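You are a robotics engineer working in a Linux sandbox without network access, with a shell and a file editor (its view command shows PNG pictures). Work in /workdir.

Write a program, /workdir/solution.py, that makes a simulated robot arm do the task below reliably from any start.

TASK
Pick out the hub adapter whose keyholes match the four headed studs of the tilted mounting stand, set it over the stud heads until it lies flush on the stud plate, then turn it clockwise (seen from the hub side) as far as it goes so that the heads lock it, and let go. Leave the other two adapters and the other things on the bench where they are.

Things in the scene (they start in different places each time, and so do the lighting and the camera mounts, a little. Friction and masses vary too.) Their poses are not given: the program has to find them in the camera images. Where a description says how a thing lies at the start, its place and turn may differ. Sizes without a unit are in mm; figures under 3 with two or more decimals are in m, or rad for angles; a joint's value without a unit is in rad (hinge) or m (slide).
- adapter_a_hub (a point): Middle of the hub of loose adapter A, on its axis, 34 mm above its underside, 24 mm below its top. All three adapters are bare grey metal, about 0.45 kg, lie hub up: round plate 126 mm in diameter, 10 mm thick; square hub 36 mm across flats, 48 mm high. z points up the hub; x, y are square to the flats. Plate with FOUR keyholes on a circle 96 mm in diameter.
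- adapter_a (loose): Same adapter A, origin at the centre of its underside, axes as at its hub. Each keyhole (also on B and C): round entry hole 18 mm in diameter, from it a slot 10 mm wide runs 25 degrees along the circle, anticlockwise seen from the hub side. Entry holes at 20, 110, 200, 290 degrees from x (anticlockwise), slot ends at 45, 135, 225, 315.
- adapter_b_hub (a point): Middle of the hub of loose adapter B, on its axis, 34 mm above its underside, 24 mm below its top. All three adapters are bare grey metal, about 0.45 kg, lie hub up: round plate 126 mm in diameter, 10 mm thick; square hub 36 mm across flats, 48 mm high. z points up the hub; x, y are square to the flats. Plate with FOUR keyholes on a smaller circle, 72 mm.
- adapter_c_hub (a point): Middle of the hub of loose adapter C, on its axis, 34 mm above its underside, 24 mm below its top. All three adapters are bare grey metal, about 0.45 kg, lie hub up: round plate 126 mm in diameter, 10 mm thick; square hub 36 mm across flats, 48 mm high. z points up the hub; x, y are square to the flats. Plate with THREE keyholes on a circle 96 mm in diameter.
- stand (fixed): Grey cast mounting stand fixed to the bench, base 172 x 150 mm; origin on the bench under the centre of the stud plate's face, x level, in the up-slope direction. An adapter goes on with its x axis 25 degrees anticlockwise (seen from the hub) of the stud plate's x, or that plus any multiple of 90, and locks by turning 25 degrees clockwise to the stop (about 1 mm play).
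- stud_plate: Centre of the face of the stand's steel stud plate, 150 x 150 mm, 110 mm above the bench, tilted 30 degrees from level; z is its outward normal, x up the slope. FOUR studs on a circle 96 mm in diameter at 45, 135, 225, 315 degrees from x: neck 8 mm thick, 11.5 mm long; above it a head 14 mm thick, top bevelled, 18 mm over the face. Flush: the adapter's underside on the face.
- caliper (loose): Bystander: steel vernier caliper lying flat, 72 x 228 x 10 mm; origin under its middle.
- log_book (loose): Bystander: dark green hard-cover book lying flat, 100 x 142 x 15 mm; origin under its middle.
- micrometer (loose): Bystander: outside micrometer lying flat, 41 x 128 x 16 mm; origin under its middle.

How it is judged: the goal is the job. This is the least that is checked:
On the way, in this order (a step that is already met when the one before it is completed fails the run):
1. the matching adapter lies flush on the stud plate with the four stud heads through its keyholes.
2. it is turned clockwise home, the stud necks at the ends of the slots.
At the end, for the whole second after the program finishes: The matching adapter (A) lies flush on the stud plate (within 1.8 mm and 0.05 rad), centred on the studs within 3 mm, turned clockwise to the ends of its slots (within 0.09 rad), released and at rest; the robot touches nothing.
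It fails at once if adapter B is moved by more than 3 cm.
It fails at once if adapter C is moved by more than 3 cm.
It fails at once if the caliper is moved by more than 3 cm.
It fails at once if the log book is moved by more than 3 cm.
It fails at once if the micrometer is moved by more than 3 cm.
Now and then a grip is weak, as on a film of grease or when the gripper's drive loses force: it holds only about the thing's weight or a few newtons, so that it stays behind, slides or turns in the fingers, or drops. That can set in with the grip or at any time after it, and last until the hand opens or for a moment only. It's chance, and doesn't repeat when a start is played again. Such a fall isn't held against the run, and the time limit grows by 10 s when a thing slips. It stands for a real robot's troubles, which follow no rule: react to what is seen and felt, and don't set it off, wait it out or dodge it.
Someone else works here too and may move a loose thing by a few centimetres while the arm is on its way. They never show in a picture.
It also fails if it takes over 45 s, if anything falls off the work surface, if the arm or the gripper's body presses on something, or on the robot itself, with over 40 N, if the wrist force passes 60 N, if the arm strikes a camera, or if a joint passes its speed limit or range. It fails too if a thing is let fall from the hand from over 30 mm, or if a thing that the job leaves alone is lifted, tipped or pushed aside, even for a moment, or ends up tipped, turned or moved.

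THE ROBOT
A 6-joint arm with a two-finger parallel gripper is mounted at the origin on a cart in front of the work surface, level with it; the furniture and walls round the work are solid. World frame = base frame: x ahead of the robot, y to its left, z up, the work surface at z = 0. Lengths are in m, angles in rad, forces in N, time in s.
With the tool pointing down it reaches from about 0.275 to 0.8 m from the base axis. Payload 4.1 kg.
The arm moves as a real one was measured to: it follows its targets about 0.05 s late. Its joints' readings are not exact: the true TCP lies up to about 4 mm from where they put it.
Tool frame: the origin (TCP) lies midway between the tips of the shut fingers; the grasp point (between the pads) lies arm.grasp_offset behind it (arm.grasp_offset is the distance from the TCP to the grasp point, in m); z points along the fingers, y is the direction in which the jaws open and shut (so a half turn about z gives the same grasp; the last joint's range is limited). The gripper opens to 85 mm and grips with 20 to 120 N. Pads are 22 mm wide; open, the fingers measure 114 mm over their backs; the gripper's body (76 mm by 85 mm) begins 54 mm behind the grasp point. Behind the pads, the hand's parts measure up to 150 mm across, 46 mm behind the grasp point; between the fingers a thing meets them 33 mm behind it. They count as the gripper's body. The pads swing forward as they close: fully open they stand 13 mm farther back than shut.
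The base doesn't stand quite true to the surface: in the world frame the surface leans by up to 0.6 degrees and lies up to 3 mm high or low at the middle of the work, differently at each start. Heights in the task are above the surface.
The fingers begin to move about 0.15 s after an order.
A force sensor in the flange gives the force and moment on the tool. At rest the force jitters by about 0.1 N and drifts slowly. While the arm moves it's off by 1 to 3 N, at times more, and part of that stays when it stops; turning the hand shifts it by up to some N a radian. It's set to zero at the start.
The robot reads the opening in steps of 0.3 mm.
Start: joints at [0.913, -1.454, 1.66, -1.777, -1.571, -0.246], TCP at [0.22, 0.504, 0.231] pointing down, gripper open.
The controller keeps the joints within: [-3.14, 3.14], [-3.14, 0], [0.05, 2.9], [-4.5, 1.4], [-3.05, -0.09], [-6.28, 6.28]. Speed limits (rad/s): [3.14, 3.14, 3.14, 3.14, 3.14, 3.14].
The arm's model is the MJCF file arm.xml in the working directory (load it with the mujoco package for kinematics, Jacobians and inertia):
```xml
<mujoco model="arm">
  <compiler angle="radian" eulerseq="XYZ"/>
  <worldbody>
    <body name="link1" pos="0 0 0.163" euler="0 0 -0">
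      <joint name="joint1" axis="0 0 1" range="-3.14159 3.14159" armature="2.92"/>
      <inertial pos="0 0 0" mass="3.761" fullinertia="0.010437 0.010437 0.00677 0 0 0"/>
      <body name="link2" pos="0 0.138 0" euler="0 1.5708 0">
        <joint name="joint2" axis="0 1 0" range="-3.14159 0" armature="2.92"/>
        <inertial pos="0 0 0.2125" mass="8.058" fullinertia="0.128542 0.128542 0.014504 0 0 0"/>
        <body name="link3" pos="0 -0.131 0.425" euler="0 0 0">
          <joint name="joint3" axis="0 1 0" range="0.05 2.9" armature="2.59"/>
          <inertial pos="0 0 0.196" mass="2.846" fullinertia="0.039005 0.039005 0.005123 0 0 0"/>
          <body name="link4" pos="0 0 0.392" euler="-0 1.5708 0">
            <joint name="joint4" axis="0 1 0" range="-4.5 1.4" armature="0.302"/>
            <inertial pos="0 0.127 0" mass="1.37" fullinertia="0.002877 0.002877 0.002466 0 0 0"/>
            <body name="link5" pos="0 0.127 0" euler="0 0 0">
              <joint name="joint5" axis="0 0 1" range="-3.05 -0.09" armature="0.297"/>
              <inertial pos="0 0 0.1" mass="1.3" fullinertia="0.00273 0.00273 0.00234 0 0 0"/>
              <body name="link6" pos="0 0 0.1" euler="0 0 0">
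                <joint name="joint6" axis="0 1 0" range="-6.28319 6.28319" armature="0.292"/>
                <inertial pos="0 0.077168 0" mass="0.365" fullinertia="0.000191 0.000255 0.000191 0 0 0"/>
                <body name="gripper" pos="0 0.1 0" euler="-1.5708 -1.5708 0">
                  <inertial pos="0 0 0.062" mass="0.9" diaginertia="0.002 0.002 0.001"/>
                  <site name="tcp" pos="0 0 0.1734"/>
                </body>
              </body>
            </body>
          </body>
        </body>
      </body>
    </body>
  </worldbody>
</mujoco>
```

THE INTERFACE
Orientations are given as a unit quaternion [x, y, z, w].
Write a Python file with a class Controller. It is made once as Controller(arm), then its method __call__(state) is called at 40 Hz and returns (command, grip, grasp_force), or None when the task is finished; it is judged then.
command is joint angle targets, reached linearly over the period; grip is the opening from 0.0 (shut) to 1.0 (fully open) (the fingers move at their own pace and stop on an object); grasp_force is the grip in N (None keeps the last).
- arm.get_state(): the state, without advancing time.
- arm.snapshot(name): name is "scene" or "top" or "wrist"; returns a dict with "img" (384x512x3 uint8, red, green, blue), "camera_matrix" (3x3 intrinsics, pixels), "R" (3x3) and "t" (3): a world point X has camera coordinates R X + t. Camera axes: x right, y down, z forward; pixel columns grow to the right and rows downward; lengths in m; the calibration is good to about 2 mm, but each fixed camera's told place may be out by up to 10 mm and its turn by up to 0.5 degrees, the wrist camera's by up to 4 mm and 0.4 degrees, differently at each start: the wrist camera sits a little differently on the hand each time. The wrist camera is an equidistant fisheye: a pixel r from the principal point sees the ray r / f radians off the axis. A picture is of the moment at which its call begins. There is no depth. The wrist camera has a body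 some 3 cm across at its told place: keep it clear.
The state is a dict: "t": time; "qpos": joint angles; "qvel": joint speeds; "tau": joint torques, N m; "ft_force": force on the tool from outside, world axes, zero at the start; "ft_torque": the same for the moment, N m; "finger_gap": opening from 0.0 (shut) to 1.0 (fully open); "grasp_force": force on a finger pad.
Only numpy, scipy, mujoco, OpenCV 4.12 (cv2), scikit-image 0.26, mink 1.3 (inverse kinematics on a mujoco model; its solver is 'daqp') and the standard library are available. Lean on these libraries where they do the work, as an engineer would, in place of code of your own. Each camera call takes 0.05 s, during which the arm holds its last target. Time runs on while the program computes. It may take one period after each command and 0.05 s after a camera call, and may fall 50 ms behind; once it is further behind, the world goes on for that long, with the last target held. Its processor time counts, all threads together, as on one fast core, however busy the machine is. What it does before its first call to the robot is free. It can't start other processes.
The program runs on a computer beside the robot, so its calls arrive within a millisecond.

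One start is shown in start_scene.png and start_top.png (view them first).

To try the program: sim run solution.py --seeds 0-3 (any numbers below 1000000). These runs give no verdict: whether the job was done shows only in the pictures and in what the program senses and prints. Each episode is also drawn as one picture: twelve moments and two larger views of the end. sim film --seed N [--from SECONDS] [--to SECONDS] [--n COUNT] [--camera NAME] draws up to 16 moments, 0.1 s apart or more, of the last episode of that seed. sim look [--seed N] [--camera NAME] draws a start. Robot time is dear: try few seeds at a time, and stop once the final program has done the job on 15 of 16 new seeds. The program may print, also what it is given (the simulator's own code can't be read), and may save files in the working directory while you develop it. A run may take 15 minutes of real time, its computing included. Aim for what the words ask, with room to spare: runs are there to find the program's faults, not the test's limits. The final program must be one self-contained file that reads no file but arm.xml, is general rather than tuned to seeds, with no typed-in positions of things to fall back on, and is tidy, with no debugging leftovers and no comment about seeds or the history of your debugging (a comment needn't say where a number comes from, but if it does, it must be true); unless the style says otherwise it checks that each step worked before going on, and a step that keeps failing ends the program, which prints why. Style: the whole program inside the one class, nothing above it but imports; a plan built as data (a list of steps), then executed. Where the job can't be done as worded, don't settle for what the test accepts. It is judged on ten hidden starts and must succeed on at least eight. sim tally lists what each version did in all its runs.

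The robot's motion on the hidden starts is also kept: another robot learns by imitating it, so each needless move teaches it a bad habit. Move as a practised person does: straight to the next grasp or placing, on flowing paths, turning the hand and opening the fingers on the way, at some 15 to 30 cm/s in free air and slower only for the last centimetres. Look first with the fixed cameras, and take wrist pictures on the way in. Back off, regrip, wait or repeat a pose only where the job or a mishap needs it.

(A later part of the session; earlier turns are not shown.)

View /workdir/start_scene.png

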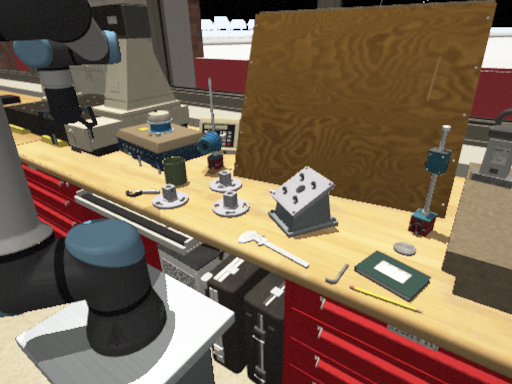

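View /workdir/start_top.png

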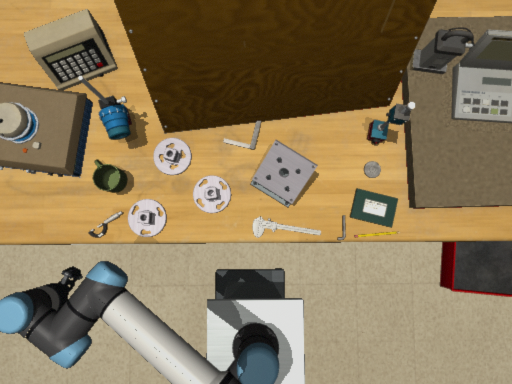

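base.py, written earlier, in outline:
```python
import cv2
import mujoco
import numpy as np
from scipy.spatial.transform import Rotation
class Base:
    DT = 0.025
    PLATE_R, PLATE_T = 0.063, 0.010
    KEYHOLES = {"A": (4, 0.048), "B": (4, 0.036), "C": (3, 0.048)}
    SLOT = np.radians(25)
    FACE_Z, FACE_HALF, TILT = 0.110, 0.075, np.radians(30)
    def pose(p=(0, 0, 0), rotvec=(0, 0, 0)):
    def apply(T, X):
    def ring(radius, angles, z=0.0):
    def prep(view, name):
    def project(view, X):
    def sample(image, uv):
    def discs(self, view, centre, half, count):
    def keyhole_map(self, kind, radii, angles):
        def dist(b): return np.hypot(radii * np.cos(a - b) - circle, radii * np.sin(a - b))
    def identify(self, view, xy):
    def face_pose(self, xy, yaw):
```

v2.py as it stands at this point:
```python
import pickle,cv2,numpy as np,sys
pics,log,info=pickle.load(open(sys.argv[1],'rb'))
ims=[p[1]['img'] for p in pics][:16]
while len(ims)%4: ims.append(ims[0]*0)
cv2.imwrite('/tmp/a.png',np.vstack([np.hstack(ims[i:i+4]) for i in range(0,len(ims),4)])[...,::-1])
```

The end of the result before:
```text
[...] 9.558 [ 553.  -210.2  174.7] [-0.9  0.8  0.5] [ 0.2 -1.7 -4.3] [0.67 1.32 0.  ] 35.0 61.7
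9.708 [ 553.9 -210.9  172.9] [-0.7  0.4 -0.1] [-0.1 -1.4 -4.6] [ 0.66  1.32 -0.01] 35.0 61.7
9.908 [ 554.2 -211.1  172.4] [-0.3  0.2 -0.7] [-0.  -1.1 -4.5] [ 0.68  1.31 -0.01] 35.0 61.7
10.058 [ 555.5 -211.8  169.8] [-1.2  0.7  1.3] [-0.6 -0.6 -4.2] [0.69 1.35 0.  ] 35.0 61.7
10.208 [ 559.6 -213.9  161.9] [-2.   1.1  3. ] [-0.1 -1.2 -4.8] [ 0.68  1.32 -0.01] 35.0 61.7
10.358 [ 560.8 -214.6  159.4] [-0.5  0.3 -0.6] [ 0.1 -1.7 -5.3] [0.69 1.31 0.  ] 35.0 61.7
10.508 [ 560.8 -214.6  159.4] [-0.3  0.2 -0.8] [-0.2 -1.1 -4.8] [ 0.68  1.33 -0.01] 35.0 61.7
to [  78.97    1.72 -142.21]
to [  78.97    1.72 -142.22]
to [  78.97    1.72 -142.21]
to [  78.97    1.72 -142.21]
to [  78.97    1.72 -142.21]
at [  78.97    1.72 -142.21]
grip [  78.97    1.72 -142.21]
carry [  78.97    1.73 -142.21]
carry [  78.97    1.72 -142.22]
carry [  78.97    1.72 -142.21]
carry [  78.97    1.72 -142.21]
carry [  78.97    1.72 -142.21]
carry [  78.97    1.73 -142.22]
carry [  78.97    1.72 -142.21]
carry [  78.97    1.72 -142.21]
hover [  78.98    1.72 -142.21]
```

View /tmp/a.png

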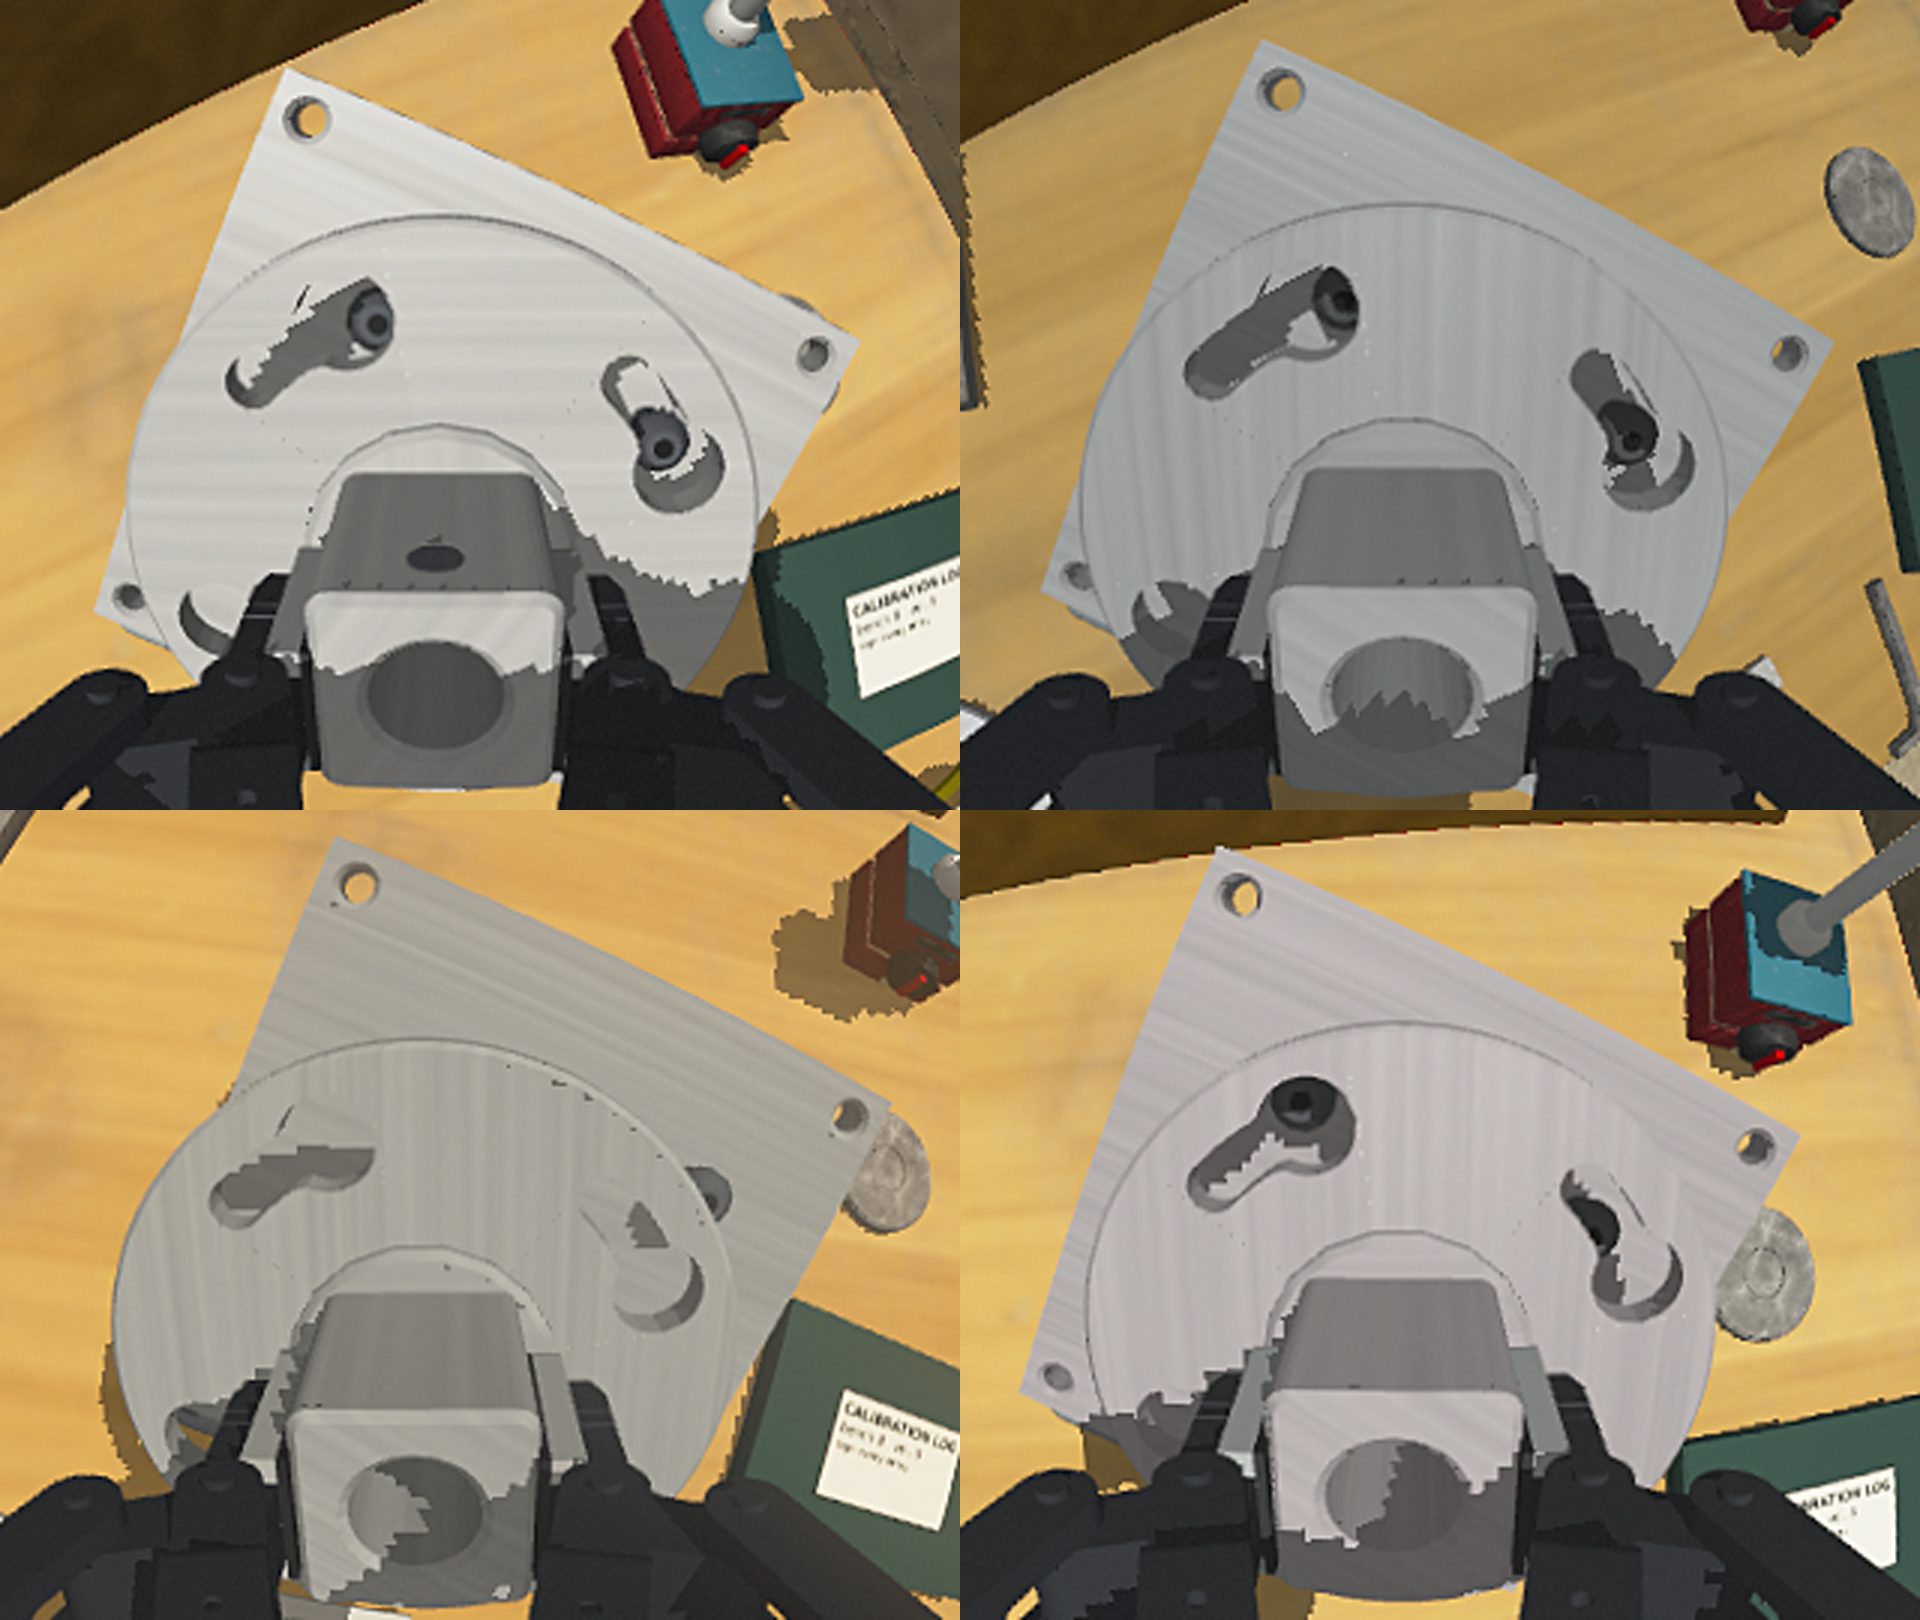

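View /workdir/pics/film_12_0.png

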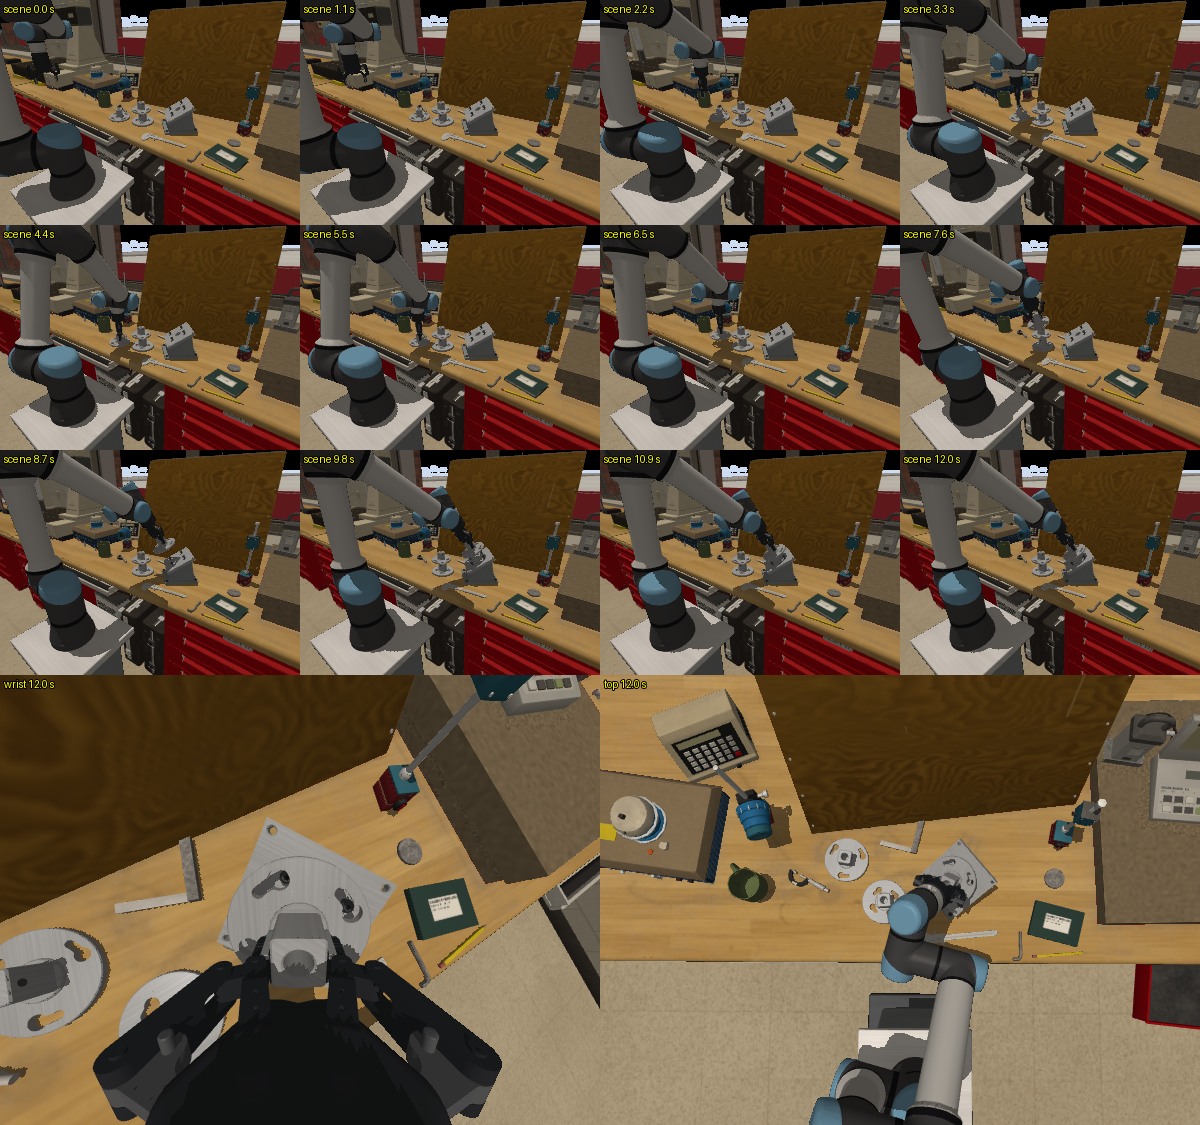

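```bash
cd /workdir; cat > fit.py <<'E'
from base import *
class Fit(Base):
    def __init__(self):
        a = np.radians(np.arange(0, 360, 3))
        pts, nrm = [self.ring(self.PLATE_R, a)], [self.ring(1, a)]
        for k in range(4):
            e = np.radians(20 + 90 * k)
            b = np.radians(np.arange(130, 411, 14)) + e
            pts.append(self.ring(0.048, e) + self.ring(0.009, b)); nrm.append(-self.ring(1, b))
            b = np.radians(np.arange(0, 181, 22.5)) + e + self.SLOT
            pts.append(self.ring(0.048, e + self.SLOT) + self.ring(0.005, b)); nrm.append(-self.ring(1, b))
            b = np.radians([12, 15, 18, 21]) + e
            for s in (-1, 1):
                pts.append(self.ring(0.048 + s * 0.005, b)); nrm.append(-s * self.ring(1, b))
        self.adapter_outline = np.vstack(pts), np.vstack(nrm)
        n = np.repeat(self.ring(1, np.arange(4) * np.pi / 2), 48, 0)
        along = np.tile(np.linspace(-0.072, 0.072, 48), 4)[:, None]
        self.face_outline = self.FACE_HALF * n + along * np.cross([0, 0, 1], n), n

    def prep(self, view, name):
        Base.prep(view, name)
        rgb = view["img"].astype(np.float32)
        r, g, b = cv2.split(rgb)
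        hi, lo = np.maximum(np.maximum(r, g), b), np.minimum(np.minimum(r, g), b)
        view["chroma"] = hi - lo
        view["sat"] = (hi - lo) / (hi + lo + 20)
        view["lo"] = lo
        return view

    def adapter_edges(self, view, T):
        X, N = self.adapter_outline
        eye = self.apply(np.linalg.inv(T), view["eye"])
        away = ((eye - X) * N).sum(1) < 0
        return X + np.outer(away, [0, 0, self.PLATE_T]), N

    def face_edges(self, view, T, held=None):
        X, N = self.face_outline
        eye = self.apply(np.linalg.inv(T), view["eye"])
        keep = ((eye - X) * N).sum(1) < 0.012
        if held is not None:
            P, e = self.apply(np.linalg.inv(held) @ T, X), self.apply(np.linalg.inv(held), view["eye"])
            for z in (0, self.PLATE_T):
                hit = e + (P - e) * ((z - e[2]) / (P[:, 2:] - e[2]))
                keep &= np.hypot(hit[:, 0], hit[:, 1]) > self.PLATE_R + 0.003
        return X[keep], N[keep]

    def fit(self, view, T0, edges, sigma, reaches=(6, 4, 2.5, 2)):
        T = T0.copy(); sigma=np.array(sigma); total = np.zeros(6)
        for reach in reaches:
            X, N = edges(view, T)
            uv = self.project(view, self.apply(T, X))
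            t = self.project(view, self.apply(T, X + 1e-4 * np.cross([0, 0, 1], N))) - uv
            n = np.stack([-t[:, 1], t[:, 0]], 1) / np.linalg.norm(t, axis=1)[:, None]
            s = np.arange(-reach - 2, reach + 2.1, 0.5)
            line = uv[:, None] + s[None, :, None] * n[:, None]
            sat, chroma, lo = (self.sample(view[k], line) for k in ("sat", "chroma", "lo"))
            ok = (sat[:, :-8] < 0.12) & (lo[:, :-8] > 50) & (sat[:, 8:] > 0.17)
            k = ((sat[:, 6:-2] - sat[:, 2:-6]) * ok).argmax(1)
            rows = np.arange(len(k))
            found = ok[rows, k]
            prof = (sat if self.usesat else chroma)[rows[:, None], k[:, None] + np.arange(9)]
            rise = np.maximum(np.diff(prof, axis=1), 0) ** 2 + 1e-9
            d = s[k] + rise @ (np.arange(8) * 0.5 + 0.25) / rise.sum(1)
            J = np.stack([((self.project(view, self.apply(T @ self.pose(e[:3], e[3:]), X)) - uv) * n).sum(1) / 1e-5 for e in np.eye(6) * 1e-5], 1)
            step = np.zeros(6)
            for scale in np.geomspace(reach, max(reach / 5, 0.5), 5):
                w = found / (1 + ((d - J @ step) / scale) ** 2) ** 2 / 1.0**2
                H = J.T @ (w[:, None] * J) + np.diag(1 / sigma ** 2)
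                step = np.linalg.solve(H, J.T @ (w * d) - total / sigma ** 2)
            total += step
            T = T @ self.pose(step[:3], step[3:])
        res = d - J @ step
        good = found & (np.abs(res) < 1)
        self.dbg = (uv + d[:, None] * n, found, good, res, np.sqrt(np.diag(np.linalg.inv(H))))
        return T, good.sum()
    usesat=False
E
cat > t3.py <<'E'
import pickle,glob,time,sys
from fit import *
np.set_printoptions(suppress=True,precision=2,linewidth=170)
b=Fit();b.usesat=len(sys.argv)>1
def sh(T): return np.r_[T[:3,3]*1e3,np.degrees(Rotation.from_matrix(T[:3,:3]).as_rotvec())]
out=[]
def draw(v):
    im=cv2.resize(v['img'][30:330,90:440],None,fx=2,fy=2)
    for p,f,g in zip(*b.dbg[:3]):
        if f: cv2.circle(im,tuple(((p-[90,30]+.25)*2).round().astype(int).tolist()),1,(0,200,0) if g else (255,0,0),-1)
    out.append(im)
G=b.pose([0,0,.022],[np.pi,0,0])
for f in sorted(glob.glob('data/e*')):
    pics,log,info=pickle.load(open(f,'rb'));print(f)
    A=info['A'];F=info['F'];H=np.linalg.inv(G)
    for i,(tag,v,T,st) in enumerate(pics):
        b.prep(v,'wrist');t0=time.time()
        if tag in('to','at'):
            R,n=b.fit(v,A,b.adapter_edges,[.01,.01,.01,.05,.05,.1])
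            print(i,tag,sh(np.linalg.inv(A)@R),n,b.dbg[3][b.dbg[2]].std().round(2),round(time.time()-t0,3))
            if i==3: draw(v)
        else:
            R,n=b.fit(v,T@H,b.adapter_edges,[.01,.01,.01,.1,.1,.1])
            print(i,tag,sh(G@np.linalg.inv(T)@R),n,b.dbg[3][b.dbg[2]].std().round(2),b.dbg[4]*[1e3,1e3,1e3,57,57,57])
            if i==9: draw(v);H=np.linalg.inv(T)@R
    for i in range(11,len(pics)):
        tag,v,T,st=pics[i]
        R,n=b.fit(v,F,lambda v,P:b.face_edges(v,P,T@H),[.02,.02,.006,.01,.01,.06],(24,14,6,3,2))
        print(i,'   face',sh(np.linalg.inv(F)@R),n,b.dbg[3][b.dbg[2]].std().round(2),b.dbg[4]*[1e3,1e3,1e3,57,57,57])
        if i==13: draw(v)
cv2.imwrite('/tmp/a.png',np.vstack([np.hstack(out[i:i+3]) for i in range(0,9,3)])[...,::-1])
E
python t3.py
```

View /tmp/a.png

```text
data/e475_310.pkl
0 to [  1.06 -10.51  -0.4    0.26  -2.59  -1.27] 24 0.48 0.005
1 to [ 1.06 -1.2   1.83  0.13 -1.66  0.87] 210 0.27 0.005
2 to [ 0.78 -0.54  1.46  0.07 -1.49  0.64] 224 0.3 0.004
3 to [ 0.84  0.13  1.51 -0.39 -1.35  0.66] 232 0.32 0.005
4 to [ 0.86  0.16  1.56 -0.39 -1.41  0.64] 230 0.3 0.005
5 at [ 0.78  0.76  1.53 -0.66 -1.27  0.75] 190 0.36 0.004
6 grip [ 0.66 -0.39  0.92 -0.27 -1.07  0.42] 168 0.36 [0.1  0.09 0.26 0.4  0.35 0.22]
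7 carry [ 0.67 -0.37  0.91 -0.17 -1.04  0.38] 166 0.34 [0.1  0.09 0.26 0.39 0.34 0.21]
8 carry [ 0.73 -0.42  0.84 -0.25 -1.43  0.52] 135 0.33 [0.13 0.1  0.28 0.37 0.57 0.21]
9 carry [ 0.66 -0.35  1.06 -0.05 -0.99  0.32] 147 0.3 [0.1  0.09 0.3  0.48 0.34 0.21]
10 carry [ 0.67 -0.33  1.19  0.23 -0.94  0.29] 140 0.3 [0.11 0.1  0.31 0.41 0.43 0.2 ]
11 carry [ 0.4  -0.23  0.56 -0.25  0.43  0.7 ] 111 0.33 [0.15 0.14 0.39 0.45 0.71 0.27]
12 carry [ 0.57 -0.32  0.5  -0.36 -0.44  0.86] 97 0.29 [0.2  0.2  0.47 0.53 0.52 0.31]
13 carry [ 0.73 -0.38  0.51 -0.33 -0.27  1.22] 79 0.22 [0.27 0.23 0.31 0.69 0.56 0.43]
14 carry [ 0.81 -0.38  0.42 -0.27 -0.08  0.32] 42 0.13 [0.54 0.34 0.39 0.92 0.91 5.7 ]
15 hover [ 0.79 -0.37  0.45 -0.28 -0.14  0.32] 37 0.27 [0.88 0.52 0.5  1.28 1.23 5.7 ]
11    face [-1.58 -6.62  1.33  0.03  0.06  0.39] 95 0.21 [0.52 0.83 1.18 0.53 0.44 0.28]
12    face [-2.62 -5.83  1.65  0.01  0.04  0.63] 103 0.16 [0.3  0.3  0.89 0.54 0.42 0.21]
13    face [-3.16 -6.15  0.43 -0.01 -0.02  0.84] 84 0.11 [0.16 0.26 0.83 0.56 0.52 0.17]
14    face [-3.69 -6.15  0.77  0.07  0.04  0.95] 71 0.14 [0.12 0.26 0.72 0.52 0.48 0.14]
15    face [-3.78 -6.13  0.82  0.12  0.03  0.96] 86 0.15 [0.11 0.21 0.4  0.45 0.38 0.12]
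data/e478_241.pkl
0 to [-0.99 -1.    1.36 -0.04  0.16 -0.31] 130 0.26 0.005
1 to [ 2.24 -1.63  5.68 -0.14 -0.49 -0.38] 238 0.29 0.004
2 to [ 2.38 -1.14  5.51 -0.03 -0.55 -0.37] 246 0.33 0.004
3 to [ 2.72 -0.9   5.72 -0.29 -0.67 -0.42] 245 0.36 0.004
4 to [ 2.72 -0.9   5.7  -0.12 -0.69 -0.42] 248 0.36 0.004
5 at [ 3.19 -1.18  5.64 -0.01 -0.76 -0.5 ] 188 0.35 0.004
6 grip [ 3.14 -0.8   5.13  0.12 -0.49 -0.23] 170 0.34 [0.1  0.09 0.23 0.37 0.33 0.21]
7 carry [ 3.15 -0.77  5.22 -0.15 -0.62 -0.18] 170 0.32 [0.09 0.09 0.25 0.37 0.33 0.2 ]
8 carry [ 3.16 -0.8   5.28 -0.01 -0.44 -0.17] 148 0.35 [0.1  0.1  0.3  0.47 0.39 0.21]
9 carry [ 3.13 -0.82  5.19  0.36 -0.57 -0.34] 145 0.36 [0.1  0.09 0.27 0.44 0.36 0.23]
10 carry [ 3.13 -0.94  5.57 -0.8  -0.05 -0.18] 71 0.28 [0.14 0.17 0.54 0.7  0.6  0.28]
11 carry [ 2.99 -0.58  5.31  0.7   0.42 -0.32] 73 0.25 [0.18 0.24 0.67 0.6  0.78 0.43]
12 carry [ 3.09 -0.77  4.82  0.3   0.41  0.19] 71 0.31 [0.27 0.27 0.4  0.87 0.69 0.46]
13 carry [ 3.19 -0.72  4.7  -0.12  0.26  0.93] 64 0.25 [0.33 0.27 0.31 0.91 0.63 0.55]
14 carry [ 3.19 -0.77  4.63 -0.01  0.35 -0.33] 52 0.23 [0.56 0.35 0.36 0.94 0.92 5.7 ]
15 hover [ 3.49 -0.88  4.63  0.27  0.68 -0.32] 40 0.22 [0.92 0.53 0.45 1.27 1.27 5.7 ]
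11    face [ 2.82 -6.65  0.46 -0.01 -0.05 -1.05] 81 0.11 [2.08 3.66 5.87 0.54 0.46 0.29]
12    face [ 0.74 -3.65  5.45 -0.05 -0.02 -1.16] 100 0.08 [0.23 0.23 0.81 0.55 0.49 0.19]
13    face [ 0.58 -3.98  5.25 -0.04 -0.04 -1.19] 85 0.09 [0.14 0.27 0.82 0.57 0.54 0.17]
14    face [ 0.52 -4.42  5.16 -0.09 -0.09 -1.22] 81 0.13 [0.11 0.25 0.58 0.5  0.46 0.13]
15    face [ 0.56 -4.48  5.29 -0.15  0.07 -1.25] 95 0.17 [0.1  0.21 0.43 0.44 0.35 0.11]
data/e547_91.pkl
0 to [ 2.04 -1.57  1.41  0.64  0.04 -0.84] 180 0.31 0.004
1 to [ 0.02 -0.91  1.11  0.73  0.02 -0.8 ] 190 0.33 0.004
2 to [-1.19 -0.57  0.52  0.41 -0.23 -0.6 ] 228 0.35 0.004
3 to [-1.53 -0.3   0.57  0.36 -0.29 -0.67] 235 0.33 0.004
4 to [-1.54 -0.3   0.53  0.27 -0.25 -0.69] 235 0.35 0.004
5 at [-1.54  0.04  0.57  0.22 -0.44 -0.69] 193 0.36 0.004
6 grip [-1.86  3.35 -0.01  0.27 -0.29  0.48] 169 0.33 [0.1  0.09 0.26 0.39 0.33 0.21]
7 carry [-1.9   3.35 -0.06 -0.01 -0.33  0.39] 169 0.34 [0.1  0.09 0.26 0.4  0.33 0.2 ]
8 carry [-1.89  3.32 -0.14  0.12 -0.22  0.45] 166 0.31 [0.1  0.09 0.26 0.37 0.32 0.2 ]
9 carry [-1.84  3.24  0.37 -0.37 -0.53  0.46] 146 0.32 [0.11 0.1  0.31 0.47 0.38 0.2 ]
10 carry [-1.89  3.21  0.68 -0.12  0.2   0.44] 110 0.3 [0.14 0.15 0.53 0.7  0.52 0.22]
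11 carry [-2.13  3.49 -0.74  1.14  0.75  0.62] 99 0.33 [0.22 0.24 0.9  0.83 0.78 0.28]
12 carry [-1.92  3.28 -0.27  0.39  0.05  0.77] 94 0.29 [0.32 0.31 1.01 0.78 0.74 0.3 ]
13 carry [-1.82  3.27 -0.33  0.36  0.14  1.03] 87 0.28 [0.27 0.27 0.42 0.68 0.48 0.39]
14 carry [-1.7   3.23 -0.36  0.5   0.4   3.08] 58 0.32 [0.54 0.47 0.4  1.16 0.79 0.75]
15 hover [-1.78  3.3  -0.43  0.3   0.28  4.28] 52 0.22 [0.79 0.71 0.6  1.48 0.71 1.01]
11    face [10.86 -7.19  0.58 -0.01  0.02  1.47] 66 0.2 [0.21 5.07 5.81 0.57 0.53 0.18]
12    face [ 10.7  -11.03  -3.38   0.05   0.11   1.47] 72 0.13 [0.14 0.35 1.07 0.56 0.47 0.17]
13    face [ 10.46 -11.91  -5.06   0.05   0.01   1.45] 75 0.12 [0.14 0.28 0.89 0.57 0.55 0.17]
14    face [ 10.25 -11.84  -5.03   0.03   0.08   1.48] 80 0.13 [0.12 0.27 0.72 0.57 0.55 0.15]
15    face [ 10.29 -11.77  -4.96   0.03   0.09   1.5 ] 77 0.14 [0.12 0.28 0.71 0.57 0.55 0.14]
data/e568_175.pkl
0 to [-1.5   0.66 -3.76  1.35 -0.95  6.48] 16 0.56 0.005
1 to [ 0.21 -0.54  0.72 -0.45 -0.18 -0.36] 221 0.26 0.007
2 to [ 0.55  0.45  0.89 -0.32 -0.33 -0.44] 251 0.34 0.004
3 to [ 0.61  0.82  0.58 -0.51  0.21 -0.34] 266 0.35 0.004
4 to [ 0.61  0.83  0.6  -0.46  0.31 -0.31] 267 0.35 0.005
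5 at [ 1.07  0.42  0.9  -0.33 -0.18 -0.45] 203 0.37 0.004
6 grip [ 1.06  0.03  0.44 -0.2  -0.02 -0.23] 178 0.35 [0.1  0.09 0.25 0.38 0.32 0.21]
7 carry [ 1.1   0.05  0.51 -0.35 -0.08 -0.28] 173 0.35 [0.1  0.09 0.26 0.38 0.32 0.2 ]
8 carry [ 1.08  0.04  0.4  -0.28  0.04 -0.24] 164 0.33 [0.1  0.09 0.26 0.38 0.33 0.21]
9 carry [ 0.96  0.04  0.42 -0.17  0.07 -0.21] 154 0.32 [0.1  0.1  0.26 0.39 0.34 0.2 ]
10 carry [ 1.05 -0.08  0.78 -0.72 -0.14 -0.13] 161 0.34 [0.1  0.09 0.31 0.44 0.34 0.2 ]
11 carry [ 0.96 -0.02  0.03  0.03  0.63  0.18] 118 0.3 [0.16 0.17 0.66 0.63 0.64 0.28]
12 carry [ 1.03 -0.07  0.2  -0.02  0.51  0.18] 107 0.32 [0.27 0.27 0.84 0.66 0.72 0.3 ]
13 carry [ 1.17 -0.11  0.04  0.03  0.85  0.76] 82 0.28 [0.32 0.27 0.35 0.79 0.56 0.48]
14 carry [ 4.95  1.45  2.06 -3.39  3.02 -0.2 ] 38 0.32 [1.29 0.58 0.56 1.46 2.19 5.7 ]
15 hover [ 0.72  0.14 -0.   -0.62  0.29 -0.21] 32 0.25 [3.8  1.4  2.   2.74 2.89 5.7 ]
11    face [ 0.64  2.21 -0.15 -0.06 -0.22 -0.39] 77 0.19 [1.45 4.96 5.8  0.56 0.45 0.25]
12    face [-0.2   2.66 -0.17 -0.05 -0.28 -0.48] 82 0.17 [0.82 3.95 5.88 0.56 0.38 0.19]
13    face [-0.95  4.19  2.88 -0.02 -0.05 -0.41] 73 0.12 [0.14 0.28 1.01 0.57 0.56 0.17]
14    face [-1.18  3.98  2.29 -0.12 -0.31 -0.4 ] 100 0.14 [0.11 0.21 0.48 0.49 0.39 0.11]
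15    face [-1.33  3.78  3.    0.15 -0.05 -0.34] 107 0.16 [0.1  0.21 0.45 0.49 0.37 0.11]
```

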